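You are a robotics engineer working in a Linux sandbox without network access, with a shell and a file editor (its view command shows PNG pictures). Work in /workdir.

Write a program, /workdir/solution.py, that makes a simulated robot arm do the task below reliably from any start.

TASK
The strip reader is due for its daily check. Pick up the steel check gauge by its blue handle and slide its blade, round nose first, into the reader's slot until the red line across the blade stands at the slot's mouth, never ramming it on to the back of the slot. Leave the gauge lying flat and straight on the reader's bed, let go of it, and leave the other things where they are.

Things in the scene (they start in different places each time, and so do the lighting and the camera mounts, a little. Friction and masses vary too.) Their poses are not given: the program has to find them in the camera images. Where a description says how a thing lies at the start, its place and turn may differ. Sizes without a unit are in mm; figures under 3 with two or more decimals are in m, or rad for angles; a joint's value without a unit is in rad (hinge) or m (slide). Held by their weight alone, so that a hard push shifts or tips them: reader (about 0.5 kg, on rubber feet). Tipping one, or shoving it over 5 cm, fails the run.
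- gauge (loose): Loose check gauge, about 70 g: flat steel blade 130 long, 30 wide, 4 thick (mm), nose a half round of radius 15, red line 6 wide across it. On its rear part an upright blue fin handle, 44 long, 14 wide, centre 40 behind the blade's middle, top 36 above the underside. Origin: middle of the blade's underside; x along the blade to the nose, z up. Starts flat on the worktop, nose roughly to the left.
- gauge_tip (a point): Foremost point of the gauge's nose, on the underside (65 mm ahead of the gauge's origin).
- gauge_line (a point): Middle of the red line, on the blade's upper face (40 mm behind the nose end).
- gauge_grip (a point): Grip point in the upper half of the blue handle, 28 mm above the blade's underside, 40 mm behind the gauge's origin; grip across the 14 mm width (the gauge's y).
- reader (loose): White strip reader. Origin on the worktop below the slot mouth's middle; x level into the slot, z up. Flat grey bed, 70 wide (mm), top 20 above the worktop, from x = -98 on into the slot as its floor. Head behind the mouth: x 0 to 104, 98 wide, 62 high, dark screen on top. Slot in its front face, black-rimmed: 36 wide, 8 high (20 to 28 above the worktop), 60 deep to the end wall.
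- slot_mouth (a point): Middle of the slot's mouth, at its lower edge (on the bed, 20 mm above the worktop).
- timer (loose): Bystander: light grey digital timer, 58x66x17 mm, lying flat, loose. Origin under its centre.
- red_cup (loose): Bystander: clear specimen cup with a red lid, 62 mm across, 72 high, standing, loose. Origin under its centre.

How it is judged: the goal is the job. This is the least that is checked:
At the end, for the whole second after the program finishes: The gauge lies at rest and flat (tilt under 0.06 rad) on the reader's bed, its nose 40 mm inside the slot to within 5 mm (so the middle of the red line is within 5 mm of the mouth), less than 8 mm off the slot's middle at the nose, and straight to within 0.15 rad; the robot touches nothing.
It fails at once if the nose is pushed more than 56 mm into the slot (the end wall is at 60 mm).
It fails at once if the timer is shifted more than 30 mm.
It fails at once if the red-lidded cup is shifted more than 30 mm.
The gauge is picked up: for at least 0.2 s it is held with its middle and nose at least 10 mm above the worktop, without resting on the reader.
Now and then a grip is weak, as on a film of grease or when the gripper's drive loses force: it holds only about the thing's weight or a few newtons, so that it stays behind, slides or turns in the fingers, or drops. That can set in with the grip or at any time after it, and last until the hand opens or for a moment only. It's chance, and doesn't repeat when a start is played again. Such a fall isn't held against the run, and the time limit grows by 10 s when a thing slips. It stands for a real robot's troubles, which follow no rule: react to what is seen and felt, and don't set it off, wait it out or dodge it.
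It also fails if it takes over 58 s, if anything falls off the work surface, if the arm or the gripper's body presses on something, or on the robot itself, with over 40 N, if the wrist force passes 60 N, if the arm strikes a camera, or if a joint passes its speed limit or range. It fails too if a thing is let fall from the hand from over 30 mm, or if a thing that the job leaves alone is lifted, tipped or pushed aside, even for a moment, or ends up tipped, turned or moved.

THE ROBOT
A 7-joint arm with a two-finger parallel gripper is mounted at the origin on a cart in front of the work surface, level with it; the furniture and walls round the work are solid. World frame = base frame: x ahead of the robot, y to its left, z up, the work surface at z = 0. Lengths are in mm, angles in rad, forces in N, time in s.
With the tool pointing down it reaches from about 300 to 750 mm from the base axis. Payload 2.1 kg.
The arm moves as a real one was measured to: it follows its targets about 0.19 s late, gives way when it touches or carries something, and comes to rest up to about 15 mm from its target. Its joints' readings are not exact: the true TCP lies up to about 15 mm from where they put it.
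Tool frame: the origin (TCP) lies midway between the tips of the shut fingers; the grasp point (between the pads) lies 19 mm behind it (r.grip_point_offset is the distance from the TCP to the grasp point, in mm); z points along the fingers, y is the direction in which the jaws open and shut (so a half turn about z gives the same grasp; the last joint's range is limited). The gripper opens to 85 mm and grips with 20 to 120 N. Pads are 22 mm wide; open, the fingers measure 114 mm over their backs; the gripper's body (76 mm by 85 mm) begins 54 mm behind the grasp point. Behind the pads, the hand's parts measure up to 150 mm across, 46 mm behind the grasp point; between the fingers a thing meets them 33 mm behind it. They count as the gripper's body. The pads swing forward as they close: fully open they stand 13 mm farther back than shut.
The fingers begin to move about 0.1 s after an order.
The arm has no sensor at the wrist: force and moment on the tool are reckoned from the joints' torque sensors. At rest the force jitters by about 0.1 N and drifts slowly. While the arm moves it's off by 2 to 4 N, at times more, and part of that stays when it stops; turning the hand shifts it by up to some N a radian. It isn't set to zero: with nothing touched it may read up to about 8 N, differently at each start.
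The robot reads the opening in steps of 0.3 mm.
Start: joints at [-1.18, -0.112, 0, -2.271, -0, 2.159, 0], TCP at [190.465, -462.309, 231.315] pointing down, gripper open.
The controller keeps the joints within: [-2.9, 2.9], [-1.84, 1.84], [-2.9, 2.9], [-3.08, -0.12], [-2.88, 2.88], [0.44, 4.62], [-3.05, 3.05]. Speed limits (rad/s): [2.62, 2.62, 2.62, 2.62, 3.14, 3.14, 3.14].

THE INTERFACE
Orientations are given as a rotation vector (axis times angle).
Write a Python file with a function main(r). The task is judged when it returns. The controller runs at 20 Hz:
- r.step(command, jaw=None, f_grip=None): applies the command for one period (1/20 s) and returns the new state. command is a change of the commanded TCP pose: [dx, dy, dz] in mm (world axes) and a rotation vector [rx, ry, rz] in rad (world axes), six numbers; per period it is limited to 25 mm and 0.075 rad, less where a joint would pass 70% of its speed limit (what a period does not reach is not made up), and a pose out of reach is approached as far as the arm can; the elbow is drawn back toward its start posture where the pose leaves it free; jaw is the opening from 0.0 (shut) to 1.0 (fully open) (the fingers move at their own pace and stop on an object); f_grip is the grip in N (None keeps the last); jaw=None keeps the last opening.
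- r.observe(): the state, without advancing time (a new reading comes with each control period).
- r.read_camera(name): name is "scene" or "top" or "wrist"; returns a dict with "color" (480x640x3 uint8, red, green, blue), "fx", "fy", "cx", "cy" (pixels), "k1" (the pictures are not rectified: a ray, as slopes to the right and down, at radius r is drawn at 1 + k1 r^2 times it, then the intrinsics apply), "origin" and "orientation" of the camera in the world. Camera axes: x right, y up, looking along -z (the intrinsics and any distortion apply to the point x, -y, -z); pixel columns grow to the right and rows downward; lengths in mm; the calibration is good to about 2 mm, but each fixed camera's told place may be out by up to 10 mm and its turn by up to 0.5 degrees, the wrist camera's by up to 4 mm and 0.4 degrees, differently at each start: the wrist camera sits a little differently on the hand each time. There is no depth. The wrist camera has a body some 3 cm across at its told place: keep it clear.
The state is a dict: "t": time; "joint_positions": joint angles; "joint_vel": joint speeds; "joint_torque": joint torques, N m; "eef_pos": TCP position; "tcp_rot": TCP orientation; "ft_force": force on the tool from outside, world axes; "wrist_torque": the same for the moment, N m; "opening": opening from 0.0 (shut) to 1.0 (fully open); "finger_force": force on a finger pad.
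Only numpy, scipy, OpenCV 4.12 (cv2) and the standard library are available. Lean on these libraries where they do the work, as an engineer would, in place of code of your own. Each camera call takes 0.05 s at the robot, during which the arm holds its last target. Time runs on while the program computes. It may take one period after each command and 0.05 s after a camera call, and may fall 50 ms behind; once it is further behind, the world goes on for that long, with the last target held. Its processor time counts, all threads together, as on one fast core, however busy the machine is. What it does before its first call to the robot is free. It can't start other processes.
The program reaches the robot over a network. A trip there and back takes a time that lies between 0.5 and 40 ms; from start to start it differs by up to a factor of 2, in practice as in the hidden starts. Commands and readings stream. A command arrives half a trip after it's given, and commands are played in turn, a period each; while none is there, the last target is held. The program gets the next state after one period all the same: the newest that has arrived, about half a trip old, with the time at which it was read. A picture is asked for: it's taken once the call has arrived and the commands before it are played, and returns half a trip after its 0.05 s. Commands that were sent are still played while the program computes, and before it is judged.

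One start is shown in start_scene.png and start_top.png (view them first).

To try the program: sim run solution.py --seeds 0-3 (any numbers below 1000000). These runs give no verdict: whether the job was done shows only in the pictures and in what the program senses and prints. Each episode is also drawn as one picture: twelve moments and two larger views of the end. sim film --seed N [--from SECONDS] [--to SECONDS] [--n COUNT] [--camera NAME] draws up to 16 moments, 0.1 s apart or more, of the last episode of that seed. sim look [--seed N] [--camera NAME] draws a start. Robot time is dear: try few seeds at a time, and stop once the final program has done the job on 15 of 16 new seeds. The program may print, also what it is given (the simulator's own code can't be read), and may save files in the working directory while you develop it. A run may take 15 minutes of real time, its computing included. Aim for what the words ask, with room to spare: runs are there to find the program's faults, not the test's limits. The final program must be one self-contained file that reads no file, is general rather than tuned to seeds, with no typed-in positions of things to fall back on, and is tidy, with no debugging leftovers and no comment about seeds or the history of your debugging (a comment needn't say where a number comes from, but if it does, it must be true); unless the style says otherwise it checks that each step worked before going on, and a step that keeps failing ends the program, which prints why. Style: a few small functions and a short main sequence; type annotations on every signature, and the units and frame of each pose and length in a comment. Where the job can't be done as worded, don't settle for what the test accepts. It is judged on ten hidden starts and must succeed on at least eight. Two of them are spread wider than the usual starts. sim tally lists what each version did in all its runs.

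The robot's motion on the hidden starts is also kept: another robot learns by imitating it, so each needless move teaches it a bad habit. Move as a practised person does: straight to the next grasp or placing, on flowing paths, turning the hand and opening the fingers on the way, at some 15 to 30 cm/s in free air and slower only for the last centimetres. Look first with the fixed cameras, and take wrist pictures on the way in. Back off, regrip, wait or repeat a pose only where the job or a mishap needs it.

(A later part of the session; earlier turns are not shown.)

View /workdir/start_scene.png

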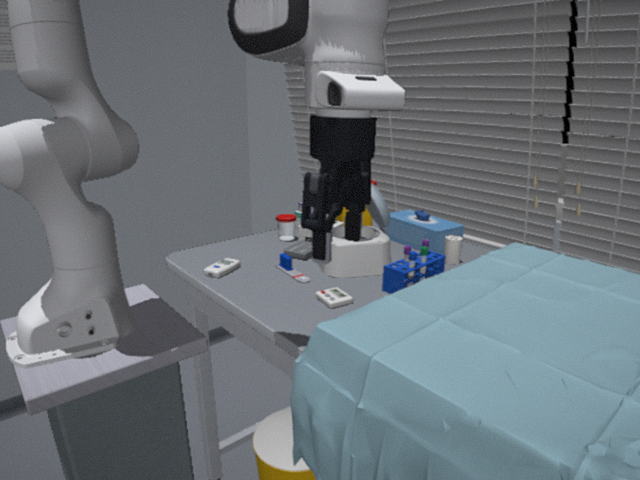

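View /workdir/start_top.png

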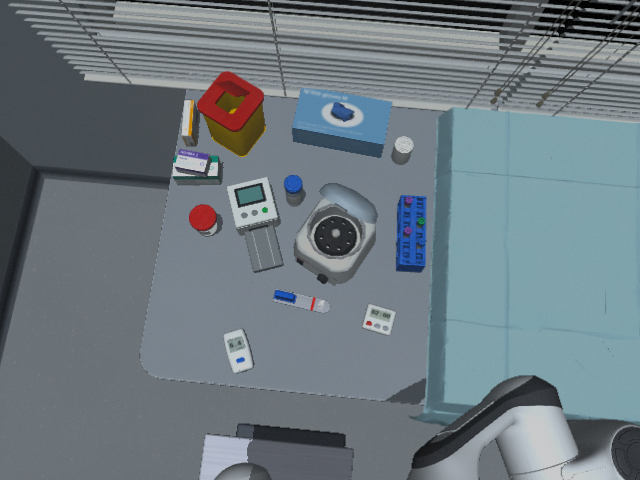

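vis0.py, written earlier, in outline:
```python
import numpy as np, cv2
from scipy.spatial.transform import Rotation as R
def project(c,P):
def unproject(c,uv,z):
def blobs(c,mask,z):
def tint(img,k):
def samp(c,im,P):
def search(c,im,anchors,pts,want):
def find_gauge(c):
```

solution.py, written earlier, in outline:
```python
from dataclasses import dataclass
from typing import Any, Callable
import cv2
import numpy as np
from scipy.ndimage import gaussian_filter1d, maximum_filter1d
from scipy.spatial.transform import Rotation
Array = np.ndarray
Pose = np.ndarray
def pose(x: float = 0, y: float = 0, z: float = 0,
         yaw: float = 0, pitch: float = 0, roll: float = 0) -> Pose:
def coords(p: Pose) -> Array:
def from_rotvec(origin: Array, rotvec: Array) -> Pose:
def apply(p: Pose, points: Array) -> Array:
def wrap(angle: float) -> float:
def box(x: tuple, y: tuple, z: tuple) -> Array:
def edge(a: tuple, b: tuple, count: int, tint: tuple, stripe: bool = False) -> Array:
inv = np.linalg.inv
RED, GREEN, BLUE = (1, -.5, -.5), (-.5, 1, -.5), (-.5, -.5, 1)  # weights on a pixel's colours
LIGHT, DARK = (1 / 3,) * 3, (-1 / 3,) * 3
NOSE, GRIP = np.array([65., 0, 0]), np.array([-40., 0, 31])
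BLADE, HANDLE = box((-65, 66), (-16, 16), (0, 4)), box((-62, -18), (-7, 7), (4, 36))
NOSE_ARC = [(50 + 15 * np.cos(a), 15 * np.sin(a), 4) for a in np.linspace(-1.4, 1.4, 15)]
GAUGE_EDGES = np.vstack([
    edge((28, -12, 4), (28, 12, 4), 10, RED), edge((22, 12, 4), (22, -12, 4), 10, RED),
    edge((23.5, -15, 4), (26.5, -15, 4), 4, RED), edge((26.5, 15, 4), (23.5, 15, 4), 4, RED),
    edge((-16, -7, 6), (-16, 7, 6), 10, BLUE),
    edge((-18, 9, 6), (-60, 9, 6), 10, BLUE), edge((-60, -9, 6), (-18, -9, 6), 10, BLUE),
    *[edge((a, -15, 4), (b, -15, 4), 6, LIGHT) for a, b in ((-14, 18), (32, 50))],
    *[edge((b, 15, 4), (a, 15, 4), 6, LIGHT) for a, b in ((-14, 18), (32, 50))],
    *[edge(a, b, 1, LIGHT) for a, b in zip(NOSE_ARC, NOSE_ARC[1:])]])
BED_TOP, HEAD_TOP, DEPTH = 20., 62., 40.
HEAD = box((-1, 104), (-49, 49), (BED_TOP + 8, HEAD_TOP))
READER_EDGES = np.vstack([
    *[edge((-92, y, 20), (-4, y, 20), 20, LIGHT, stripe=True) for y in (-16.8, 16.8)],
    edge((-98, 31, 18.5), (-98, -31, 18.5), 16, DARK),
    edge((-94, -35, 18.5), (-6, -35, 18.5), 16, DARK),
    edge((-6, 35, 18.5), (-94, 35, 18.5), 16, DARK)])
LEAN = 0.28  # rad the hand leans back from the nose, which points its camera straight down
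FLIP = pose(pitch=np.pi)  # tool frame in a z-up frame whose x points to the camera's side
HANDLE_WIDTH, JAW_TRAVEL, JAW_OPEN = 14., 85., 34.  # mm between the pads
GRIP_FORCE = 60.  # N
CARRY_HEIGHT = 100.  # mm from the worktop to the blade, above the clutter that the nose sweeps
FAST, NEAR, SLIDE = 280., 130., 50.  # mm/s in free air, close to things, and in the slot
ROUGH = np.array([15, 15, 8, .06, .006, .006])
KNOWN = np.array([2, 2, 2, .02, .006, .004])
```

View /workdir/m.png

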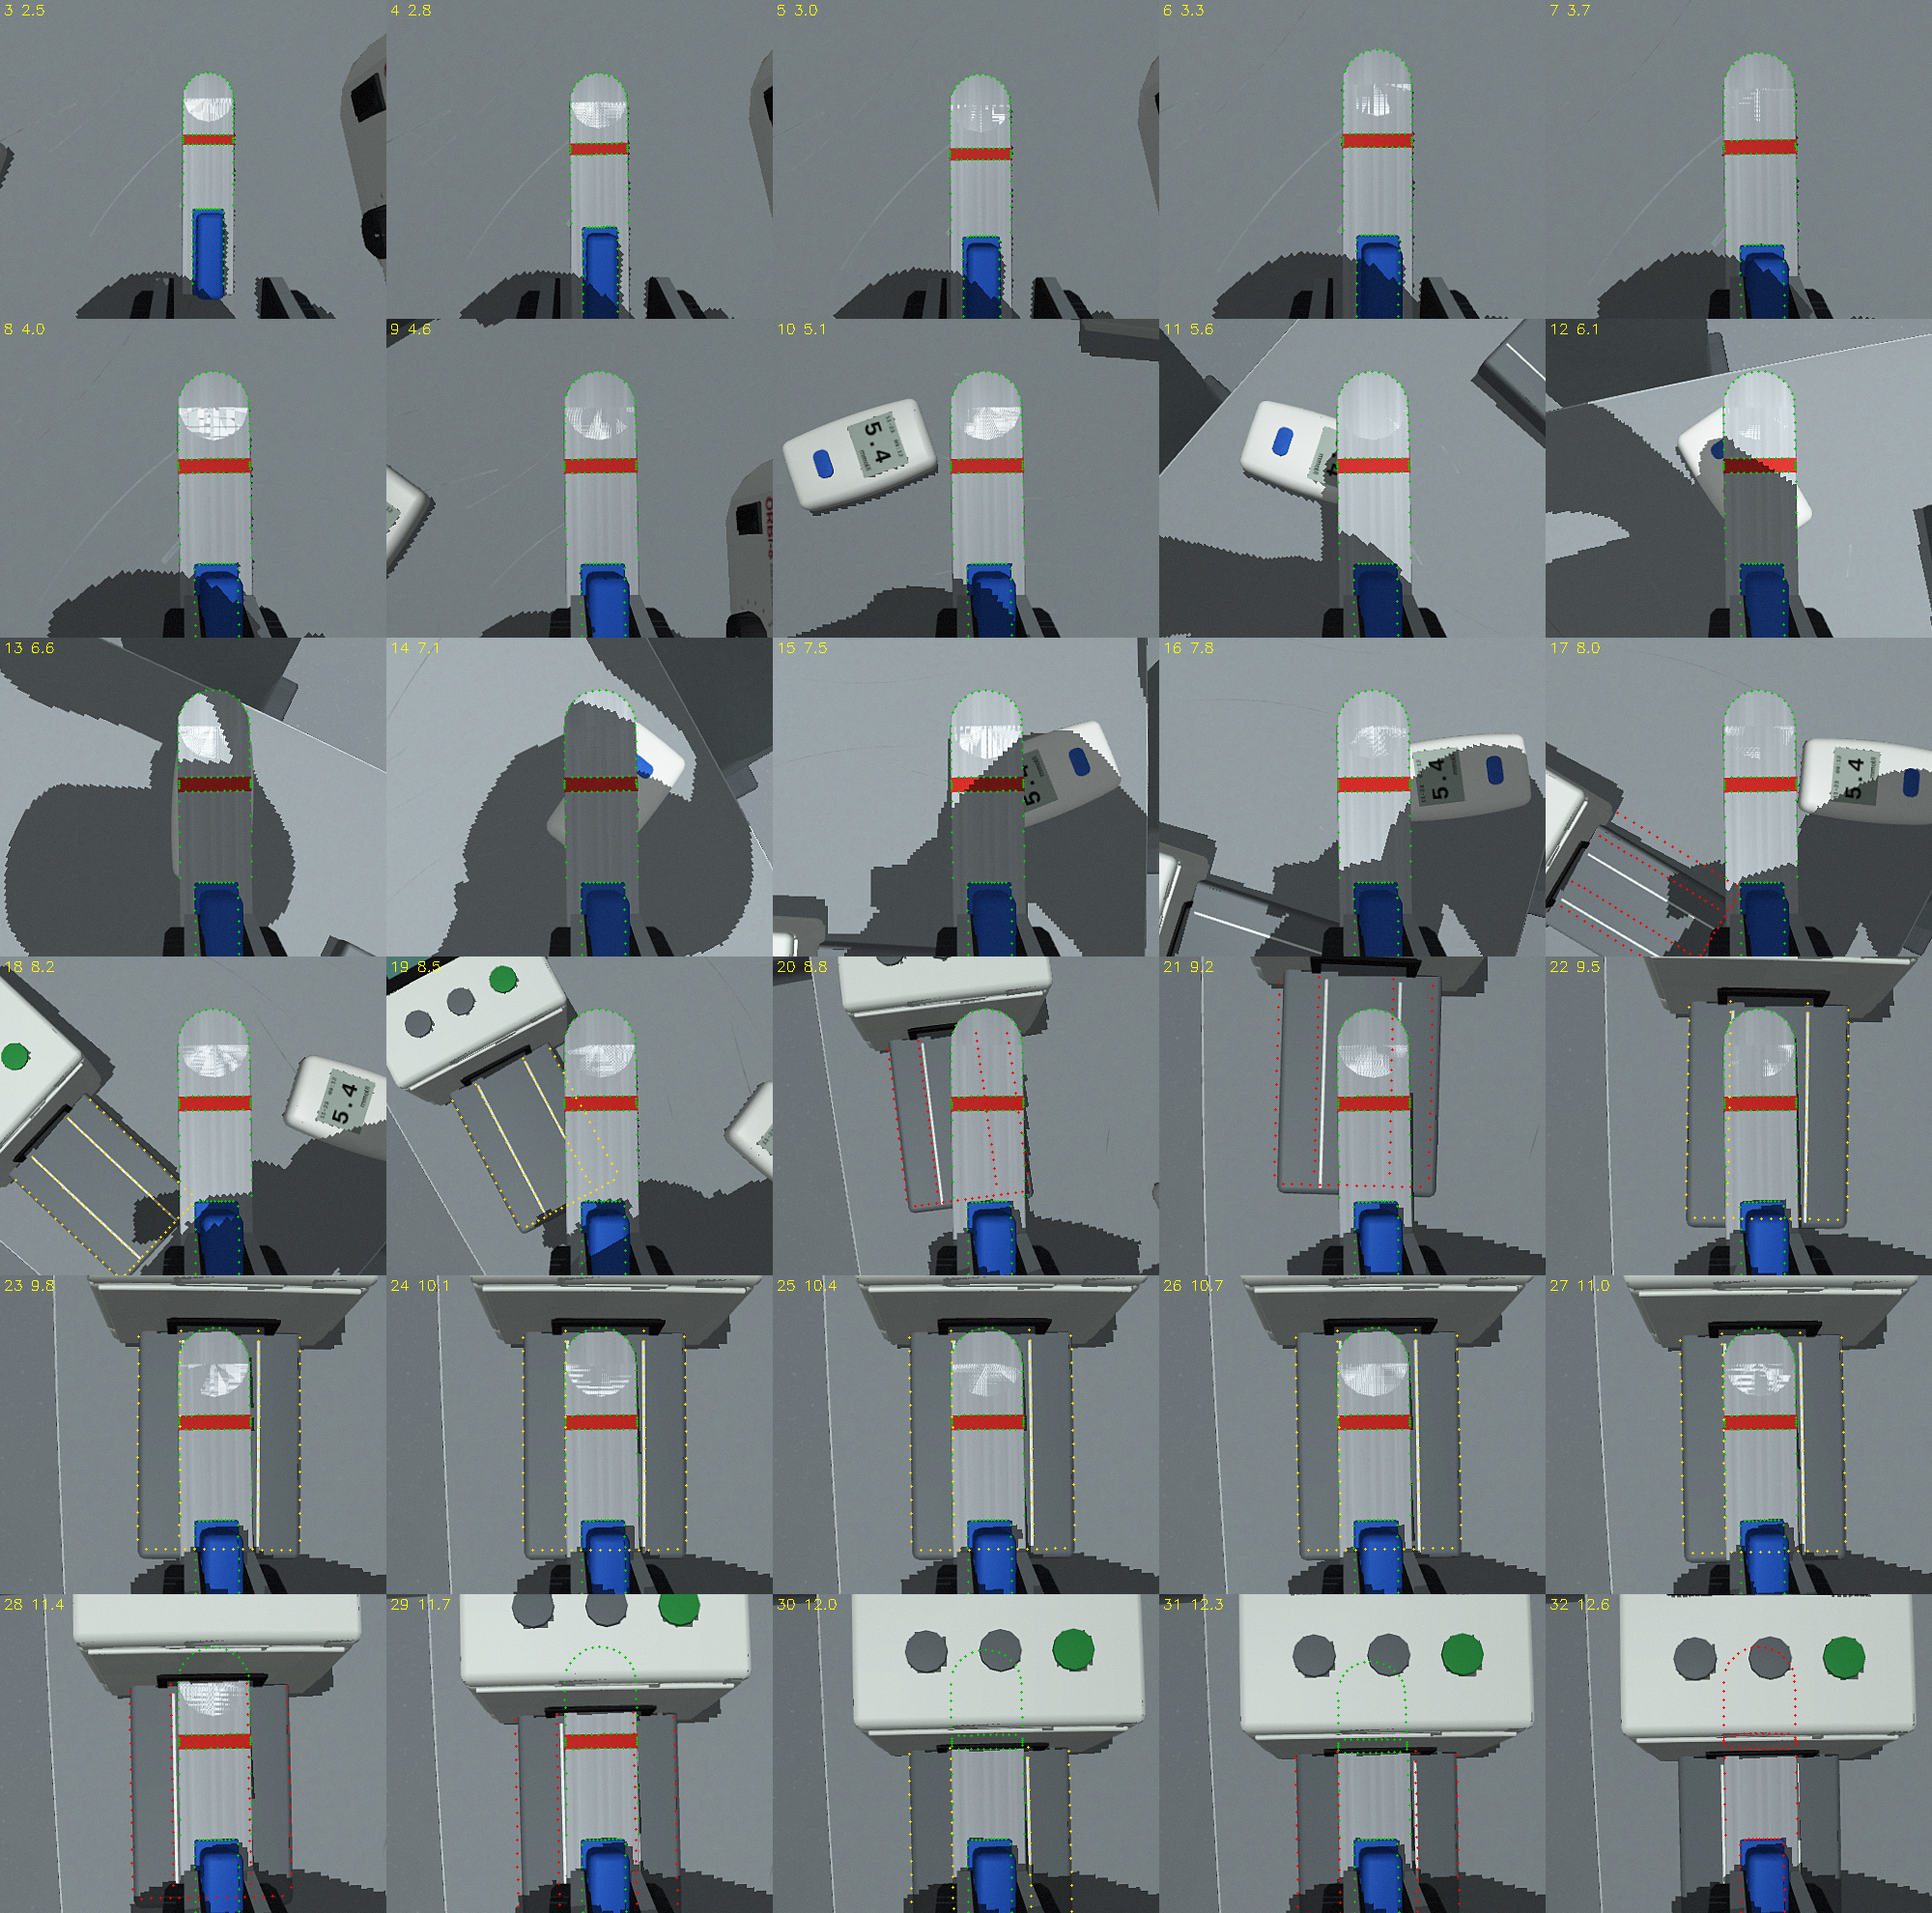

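```bash
cd /workdir; cat > a.py <<'E'
import pickle
from solution import *
L=pickle.load(open('logs/s0.pkl','rb'))
def crop(i,x0,y0,w,h,s): return cv2.resize(L['pics'][i][2]['color'][y0:y0+h,x0:x0+w,::-1],None,fx=s,fy=s,interpolation=cv2.INTER_CUBIC)
cv2.imwrite('m.png',np.vstack([np.hstack([crop(21,200,0,320,90,3),crop(22,200,0,320,90,3)]),np.hstack([crop(28,200,10,320,120,3),crop(29,200,30,320,120,3)]),np.hstack([crop(19,110,0,320,200,3),crop(31,200,20,320,200,3)])]))
E
python3 a.py
```

View /workdir/m.png

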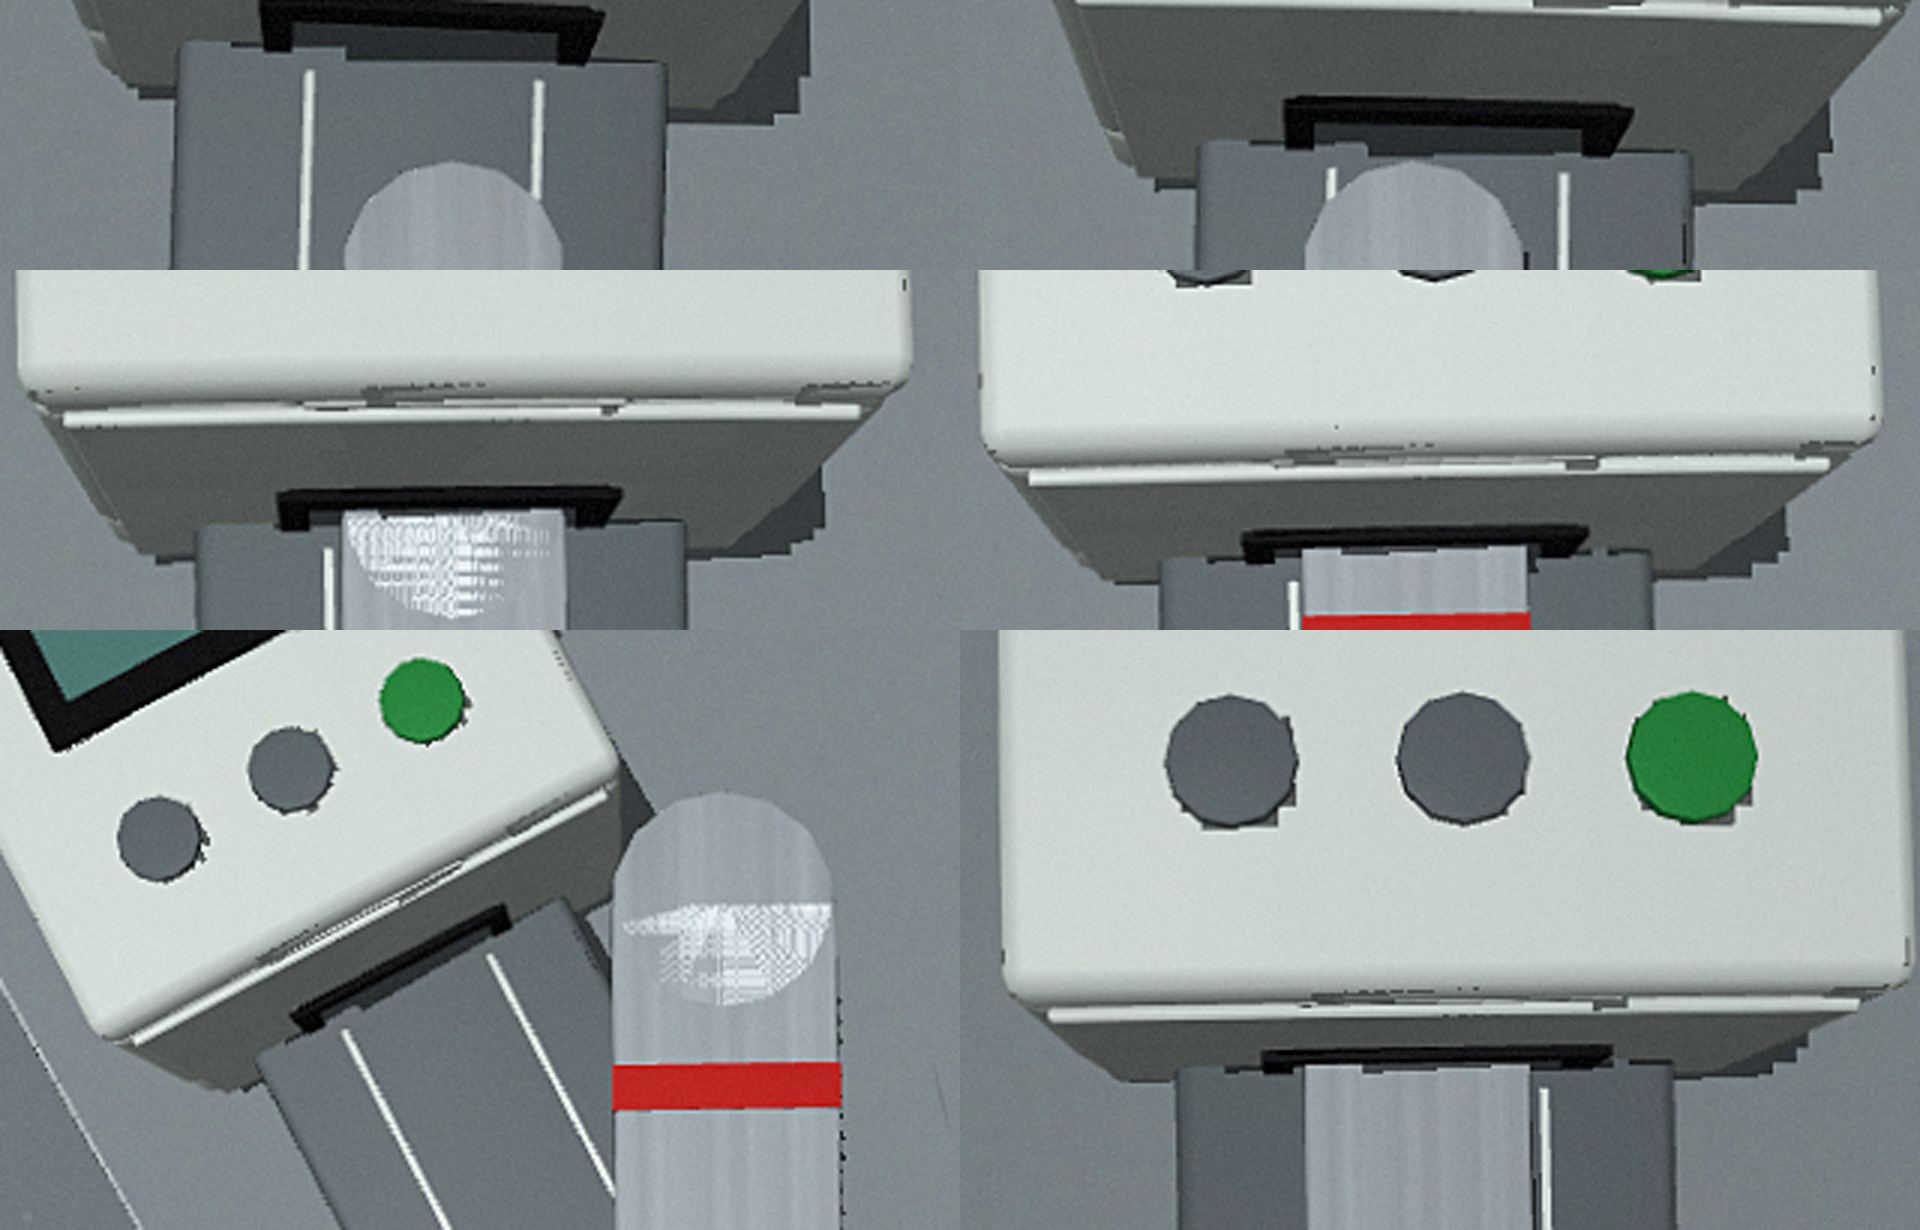

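```bash
cd /workdir; cat > a.py <<'E'
import pickle
from solution import *
from vis0 import unproject
from scipy.optimize import least_squares
np.set_printoptions(precision=2,suppress=True,linewidth=200)
L=pickle.load(open('logs/s0.pkl','rb'));T=pose(479.58,255.4,7.3,-.038)
def tri(obs):
    def f(p): return np.concatenate([Picture(L['pics'][i][2]).project(T,p)-u for i,u in obs])
    r=least_squares(f,[0,0,30.]);return r.x,r.fun
print('rimL',tri([(21,(200+258/3,2/3)),(22,(200+(1283-960)/3,98/3)),(28,(200+277/3,10+222/3)),(29,(200+282/3,30+262/3)),(31,(200+302/3,20+421/3))]))
print('rimR',tri([(21,(200+605/3,10/3)),(22,(200+(1634-960)/3,107/3)),(28,(200+623/3,10+217/3)),(29,(200+629/3,30+256/3)),(31,(200+652/3,20+416/3))]))
print('ledgeR',tri([(22,(200+(1881-960)/3,25/3)),(28,(200+860/3,10+148/3)),(29,(200+870/3,30+202/3)),(31,(200+899/3,20+380/3))]))
print('green',tri([(19,(110+422/3,70/3)),(31,(200+731/3,20+127/3))]))
print('greyL',tri([(19,(110+160/3,209/3)),(31,(200+271/3,20+131/3))]))
print('lineend',tri([(21,(200+310/3,71/3)),(22,(200+371/3,168/3)),(28,(200+328/3,10+278/3)),(29,(200+333/3,30+312/3))]))
print('bedfrontR',tri([(21,(200+666/3,63/3)),(22,(200+732/3,152/3)),(28,(200+686/3,10+251/3)),(29,(200+690/3,30+281/3))]))
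c=L['pics'][19][2];print('screen',apply(inv(T),unproject(c,(110+58/3,122/3),70)))
E
python3 a.py
```

```text
rimL (array([-4.82, 21.49, 32.95]), array([ 1.54, -1.06,  0.72,  0.66,  0.86,  0.81, -1.21,  0.18, -1.85, -0.5 ]))
rimR (array([ -4.82, -23.95,  33.15]), array([ 1.03,  0.2 ,  0.67, -0.62,  0.64,  0.37, -0.94,  0.25, -1.37, -0.14]))
ledgeR (array([ -4.47, -47.48,  53.74]), array([ 1.31, -0.37,  1.05,  0.62, -0.98,  0.02, -1.35, -0.26]))
green (array([ 15.55, -22.77,  74.9 ]), array([-0.01, -1.34, -0.39,  0.74]))
greyL (array([13.22, 21.45, 80.16]), array([ 1.36, -2.82, -1.52,  1.14]))
lineend (array([-8.62, 15.35, 21.33]), array([ 0.51,  0.14,  0.36, -0.36,  0.58,  0.44, -1.44, -0.18]))
bedfrontR (array([ -4.78, -35.3 ,  19.84]), array([ 0.85,  0.25,  0.46, -0.27, -0.17, -0.18, -1.14,  0.25]))
screen [43.35 34.25 62.7 ]
```

```bash
cd /workdir; cat > cal.py <<'E'
import pickle,sys
from solution import *
from scipy.optimize import least_squares
np.set_printoptions(precision=2,suppress=True,linewidth=200)
P0=dict(ly=16.5,rz=33,lx=.3,lz=54,bx=24,by=24,bz=63.5,br=7,hy=48.7,sy=34.8,ex=-97.8,sx=46,ry=22.7,tx=1.5)
SG=dict(ly=1,rz=1,lx=1,lz=2,bx=3,by=1,bz=1,br=1,hy=.1,sy=.1,ex=.3,sx=3,ry=1,tx=1)
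def model(p):
    G={}
    G['line']=np.vstack([edge((-92, y, 20), (-6, y, 20), 20, LIGHT, stripe=True) for y in (-p['ly'], p['ly'])])
    G['rear']=edge((p['ex'], 31, 18.5), (p['ex'], -31, 18.5), 16, DARK)
    G['side']=np.vstack([edge((-94, -p['sy'], 18.5), (-6, -p['sy'], 18.5), 16, DARK),edge((-6, p['sy'], 18.5), (-94, p['sy'], 18.5), 16, DARK)])
    G['rim']=edge((0,-21,p['rz']),(0,21,p['rz']),14,DARK)
    G['ledge']=edge((p['lx'],44,p['lz']),(p['lx'],-44,p['lz']),20,LIGHT)
    G['head']=np.vstack([edge((8,-p['hy'],59),(60,-p['hy'],59),12,LIGHT),edge((60,p['hy'],59),(8,p['hy'],59),12,LIGHT)])
    a=np.linspace(0,2*np.pi,11)[:-1]
    G['btn']=np.vstack([[p['bx']+p['br']*np.cos(t),y+p['br']*np.sin(t),p['bz'],-np.sin(t),np.cos(t),0,*DARK,0] for y in(-p['by'],0,p['by']) for t in a])
    G['screen']=edge((p['sx'],30,62.5),(p['sx'],-30,62.5),10,DARK)
    return G
views=[]
L=pickle.load(open('logs/s0.pkl','rb'))
for f in L['fits']:
    if f['kind']=='r':
        p=Picture(L['pics'][f['pic']][2]);p.last_row=f['last_row'];views.append([p,f['blockers'],pose(474.8,254.4,7.3,-.038),0,f['pic']])
for n,s,c,*_ in pickle.load(open('e1.pkl','rb'))[1]:
    if n in('r130','lim','r60b','r50'):
        p=Picture(c);p.last_row=262;views.append([p,[],pose(528.5,124.8,6,.412),1,n])
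p=dict(P0);K=list(P0)
for it in range(4):
    E=np.vstack(list(model(p).values()));obs=[];names=sum([[k]*len(v) for k,v in model(p).items()],[])
    for v in views:
        o=fit(v[0],E,v[2],np.array([3,3,3,.02,.004,.004]),v[1],24 if it==0 else 0)
        if o is None: print('fail',v[4]);continue
        v[2]=o;pts,pix,nrm,n=trace(v[0],E,o,v[1],0)
        idx=[np.where((E[:,:3]==q).all(1))[0][0] for q in pts];obs.append((v,idx,pix,nrm))
    def res(x,split=False):
        q=dict(zip(K,x));E=np.vstack(list(model(q).values()));out=[];Ts=[]
        for k,(v,idx,pix,nrm) in enumerate(obs):
            T=v[2]@pose(*x[len(K)+6*k:len(K)+6*k+6]*[1,1,1,.01,.01,.01]);Ts.append(T)
            out.append(((v[0].project(T,E[idx,:3])-pix)*nrm).sum(1))
        if split: return out,Ts
        C=np.array([coords(T) for T in Ts]);g=np.array([o[0][3] for o in obs])
        for j in(0,1): out.append(((C[g==j]-np.median(C[g==j],0))/[2,2,2,.01,.002,.002]).ravel());out.append(C[g==j,4:].mean(0)/.005)
        return np.concatenate(out+[[(q[k]-P0[k])/SG[k] for k in K]])
    r=least_squares(res,np.r_[[p[k] for k in K],np.zeros(6*len(obs))],loss='soft_l1',f_scale=.4,max_nfev=12)
    p=dict(zip(K,r.x));out,Ts=res(r.x,True)
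    for o,T in zip(obs,Ts): o[0][2]=T
    print({k:round(float(v),2) for k,v in p.items()})
for o,e,T in zip(obs,out,Ts):
    nm=np.array(names)[o[1]];c=coords(T);c[3:]*=100
    print(o[0][4],c,' '.join('%s %d %.1f|'%(k,(nm==k).sum(),np.median(e[nm==k])) for k in model(p) if (nm==k).any()))
E
time python3 cal.py
```

```text
fail r50
{'ly': 16.0, 'rz': 32.59, 'lx': 0.09, 'lz': 53.76, 'bx': 25.06, 'by': 23.97, 'bz': 61.87, 'br': 7.0, 'hy': 48.59, 'sy': 34.76, 'ex': -96.75, 'sx': 45.51, 'ry': 22.7, 'tx': 1.5}
{'ly': 16.03, 'rz': 32.64, 'lx': 0.06, 'lz': 54.07, 'bx': 25.27, 'by': 24.02, 'bz': 61.72, 'br': 7.03, 'hy': 48.68, 'sy': 34.83, 'ex': -96.87, 'sx': 45.62, 'ry': 22.7, 'tx': 1.5}
{'ly': 16.03, 'rz': 32.65, 'lx': 0.02, 'lz': 54.13, 'bx': 25.24, 'by': 24.01, 'bz': 61.74, 'br': 7.04, 'hy': 48.68, 'sy': 34.83, 'ex': -96.87, 'sx': 45.62, 'ry': 22.7, 'tx': 1.5}
{'ly': 16.03, 'rz': 32.75, 'lx': 0.04, 'lz': 54.19, 'bx': 25.26, 'by': 24.01, 'bz': 61.75, 'br': 7.04, 'hy': 48.68, 'sy': 34.84, 'ex': -96.96, 'sx': 45.65, 'ry': 22.7, 'tx': 1.5}
17 [476.52 258.18  11.87  -2.69  -1.92   2.22] line 9 0.6| side 13 -1.3| rim 10 -0.3| ledge 12 -0.5| head 12 0.4| btn 24 -0.3| screen 10 0.2|
18 [476.15 258.28  11.53  -3.48  -1.9    2.17] line 27 0.1| side 15 -1.1| rim 14 -0.2| ledge 20 -0.1| head 23 0.0| btn 29 -0.2| screen 10 -0.0|
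19 [475.58 257.95  10.94  -3.65  -1.88   2.24] line 29 -0.0| side 13 -0.1| rim 14 -0.1| ledge 19 -0.0| head 16 0.0| btn 30 -0.1| screen 6 0.0|
20 [474.93 256.93  10.56  -3.68  -1.86   2.23] line 20 -0.1| rear 1 -1.8| side 20 -0.2| rim 7 -0.3| ledge 20 0.0| head 6 0.1| btn 4 -1.0|
21 [474.71 255.76  10.15  -3.8   -1.87   2.25] line 22 -0.1| rear 8 -0.0| side 31 0.0|
22 [474.76 255.69  10.05  -3.7   -1.87   2.25] line 19 -0.2| side 28 0.0| rim 14 -0.1| ledge 11 0.1|
23 [474.79 255.71   9.97  -3.65  -1.87   2.25] line 18 -0.2| side 26 0.1| rim 14 -0.0| ledge 20 0.0|
24 [474.72 255.75  10.07  -3.73  -1.87   2.23] line 18 -0.2| side 27 0.1| rim 14 0.0| ledge 20 -0.0|
25 [474.72 255.85  10.06  -3.68  -1.87   2.24] line 18 -0.2| side 26 0.0| rim 14 -0.1| ledge 20 -0.0|
26 [474.74 255.9   10.    -3.7   -1.87   2.24] line 18 -0.2| side 26 0.1| rim 14 -0.0| ledge 20 0.0|
27 [474.72 255.96  10.13  -3.74  -1.86   2.24] line 17 -0.2| side 26 0.1| rim 14 -0.0| ledge 20 0.0|
28 [475.07 255.75  10.76  -3.59  -1.85   2.25] line 11 -0.1| side 23 -0.0| rim 4 0.4| ledge 14 0.1| head 4 -0.0|
29 [475.13 255.01  10.33  -2.94  -1.87   2.25] side 18 0.1| rim 4 0.2| ledge 15 0.0| head 10 -0.1| btn 20 0.3|
30 [475.15 254.81  10.33  -2.94  -1.87   2.27] line 9 -0.1| side 14 0.1| rim 5 0.1| ledge 14 0.1| head 16 -0.0| btn 24 0.1|
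31 [475.17 254.8   10.33  -2.94  -1.86   2.25] line 8 -0.0| side 12 0.1| rim 5 0.1| ledge 14 0.1| head 18 0.0| btn 24 0.2|
r130 [528.47 124.62   9.85  41.25  -2.11  -0.16] line 40 -0.1| rear 16 0.0| side 30 -0.1|
lim [527.81 122.36   6.85  41.51  -2.12  -0.21] line 40 0.1| rear 16 0.1| side 31 -0.2| rim 14 0.1| ledge 15 0.0| head 6 -0.0| btn 2 -0.3|
r60b [528.29 124.98   8.36  41.34  -3.32  -0.14] line 30 -0.1| side 22 -0.1| rim 14 -0.9| ledge 20 -0.3| head 9 0.1| btn 15 -0.0|
r50 [528.14 125.32   7.57  41.43   0.29  -0.2 ] line 30 -0.1| side 22 0.1| rim 14 1.4| ledge 20 0.3| head 3 -0.8|

real	1m36.392s
user	2m0.368s
sys	0m0.796s
```

```bash
cd /workdir; cat > cal2.py <<'E'
import pickle,sys
from solution import *
from scipy.optimize import least_squares
np.set_printoptions(precision=2,suppress=True,linewidth=200)
P0=dict(rw=3,ry=15,fx=-16,fy=9,by=15,nr=15,nx=50)
SG=dict(rw=1,ry=1,fx=1,fy=1,by=1,nr=1,nx=.01)
def model(p):
    G={};A=[(p['nx'] + p['nr'] * np.cos(a), p['nr'] * np.sin(a), 4) for a in np.linspace(-1.4, 1.4, 15)];w=p['rw'];y=p['ry']
    G['red']=np.vstack([edge((25+w, -12, 4), (25+w, 12, 4), 10, RED), edge((25-w, 12, 4), (25-w, -12, 4), 10, RED)])
    G['rend']=np.vstack([edge((23.5, -y, 4), (26.5, -y, 4), 4, RED), edge((26.5, y, 4), (23.5, y, 4), 4, RED)])
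    G['foot']=edge((p['fx'], -7, 6), (p['fx'], 7, 6), 10, BLUE)
    G['fside']=np.vstack([edge((-18, p['fy'], 6), (-60, p['fy'], 6), 10, BLUE), edge((-60, -p['fy'], 6), (-18, -p['fy'], 6), 10, BLUE)]);y=p['by']
    G['side']=np.vstack([*[edge((a, -y, 4), (b, -y, 4), 6, LIGHT) for a, b in ((-14, 18), (32, 50))],*[edge((b, y, 4), (a, y, 4), 6, LIGHT) for a, b in ((-14, 18), (32, 50))]])
    G['nose']=np.vstack([edge(a, b, 1, LIGHT) for a, b in zip(A,A[1:])])
    return G
views=[]
for j,(sd,rng) in enumerate(eval(sys.argv[1])):
  L=pickle.load(open(f'logs/s{sd}.pkl','rb'))
  for f in L['fits']:
    if f['kind']=='g' and f['pic'] in rng and f['out'] is not None:
        p=Picture(L['pics'][f['pic']][2]);p.last_row=f['last_row'];views.append([p,[apply(f['out'],HANDLE)],f['out'],j,f['pic']])
p=dict(P0);K=list(P0)
for it in range(2):
    E=np.vstack(list(model(p).values()));obs=[];names=sum([[k]*len(v) for k,v in model(p).items()],[])
    for v in views:
        pts,pix,nrm,n=trace(v[0],E,v[2],v[1],0)
        idx=[np.where((E[:,:3]==q).all(1))[0][0] for q in pts];obs.append((v,idx,pix,nrm))
    def res(x,split=False):
        q=dict(zip(K,x));E=np.vstack(list(model(q).values()));out=[];Ts=[]
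        for k,(v,idx,pix,nrm) in enumerate(obs):
            T=v[2]@pose(*x[len(K)+6*k:len(K)+6*k+6]*[1,1,1,.01,.01,.01]);Ts.append(T)
            out.append(((v[0].project(T,E[idx,:3])-pix)*nrm).sum(1))
        if split: return out,Ts
        C=np.array([coords(T) for T in Ts]);g=np.array([o[0][3] for o in obs])
        for j in set(g): out.append(((C[g==j]-np.mean(C[g==j],0))/[4,4,4,.02,.004,.004]).ravel());out.append(C[g==j,4:].mean(0)/.03)
        return np.concatenate(out+[[(q[k]-P0[k])/SG[k] for k in K]])
    r=least_squares(res,np.r_[[p[k] for k in K],np.zeros(6*len(obs))],loss='soft_l1',f_scale=.4,max_nfev=25)
    p=dict(zip(K,r.x));out,Ts=res(r.x,True)
    for o,T in zip(obs,Ts): o[0][2]=T
    print({k:round(float(v),2) for k,v in p.items()})
for o,e,T in zip(obs,out,Ts):
    nm=np.array(names)[o[1]];c=coords(T);c[3:]*=100
    print(o[0][4],o[0][0].camera[2,3].round(),c,' '.join('%s %d %.1f|'%(k,(nm==k).sum(),np.median(e[nm==k])) for k in model(p) if (nm==k).any()))
E
time python3 cal2.py "[(0,range(1,7)),(0,[23,24,25,26])]"
python3 -c "
import pickle,cv2,numpy as np
L=pickle.load(open('logs/s0.pkl','rb'))
cv2.imwrite('m.png',np.hstack([cv2.resize(L['pics'][i][2]['color'][40:300,300:410,::-1],None,fx=5,fy=5,interpolation=cv2.INTER_CUBIC) for i in (7,9,25)]))"
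```

View /workdir/m.png

```text
{'rw': 3.03, 'ry': 15.25, 'fx': -15.46, 'fy': 8.94, 'by': 14.72, 'nr': 14.61, 'nx': 50.0}
{'rw': 3.02, 'ry': 15.21, 'fx': -15.35, 'fy': 8.91, 'by': 14.67, 'nr': 14.55, 'nx': 50.0}
1 307.0 [463.14   7.27   4.61  86.22  -0.98  -0.09] red 20 0.1| rend 8 -0.0| fside 10 0.0| side 24 -0.0| nose 14 0.0|
2 273.0 [463.53   7.91   5.47  86.27  -1.    -0.09] red 20 -0.0| rend 8 -0.1| foot 4 0.0| fside 9 -0.0| side 24 0.1| nose 14 0.0|
3 242.0 [463.48   8.09   5.58  86.37  -0.99  -0.09] red 20 -0.0| rend 8 -0.1| foot 10 0.1| fside 6 -0.1| side 24 0.1| nose 14 0.1|
4 216.0 [463.56   8.07   5.85  86.27  -1.    -0.08] red 20 -0.0| rend 8 -0.1| foot 10 0.1| fside 3 -0.0| side 24 0.1| nose 14 -0.0|
5 205.0 [463.47   8.18   5.82  86.4   -1.    -0.08] red 20 0.0| rend 8 -0.0| foot 10 0.1| fside 2 -0.1| side 24 0.1| nose 14 0.0|
6 180.0 [463.58   8.17   5.83  86.31  -1.02  -0.08] red 20 -0.0| rend 8 -0.1| foot 10 0.1| fside 2 0.0| side 24 0.2| nose 14 0.0|
23 197.0 [409.95 259.92  29.31  -1.94  -0.17  -0.45] red 20 -0.0| rend 8 0.1| foot 10 -0.1| fside 2 -0.0| side 24 -0.2| nose 11 -0.0|
24 197.0 [410.13 259.71  29.32  -2.72  -0.19  -0.46] red 20 0.0| rend 8 0.1| foot 10 -0.1| fside 2 0.0| side 24 -0.1| nose 14 -0.1|
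25 197.0 [410.02 260.3   29.42  -3.51  -0.21  -0.45] red 20 0.0| rend 8 0.1| foot 10 -0.1| fside 2 0.1| side 24 -0.1| nose 12 -0.1|
26 197.0 [410.02 260.48  29.37  -3.97  -0.18  -0.45] red 20 -0.0| rend 8 0.1| foot 10 -0.1| fside 2 0.1| side 24 -0.2| nose 14 0.0|

real	0m21.830s
user	0m27.821s
sys	0m0.768s
```

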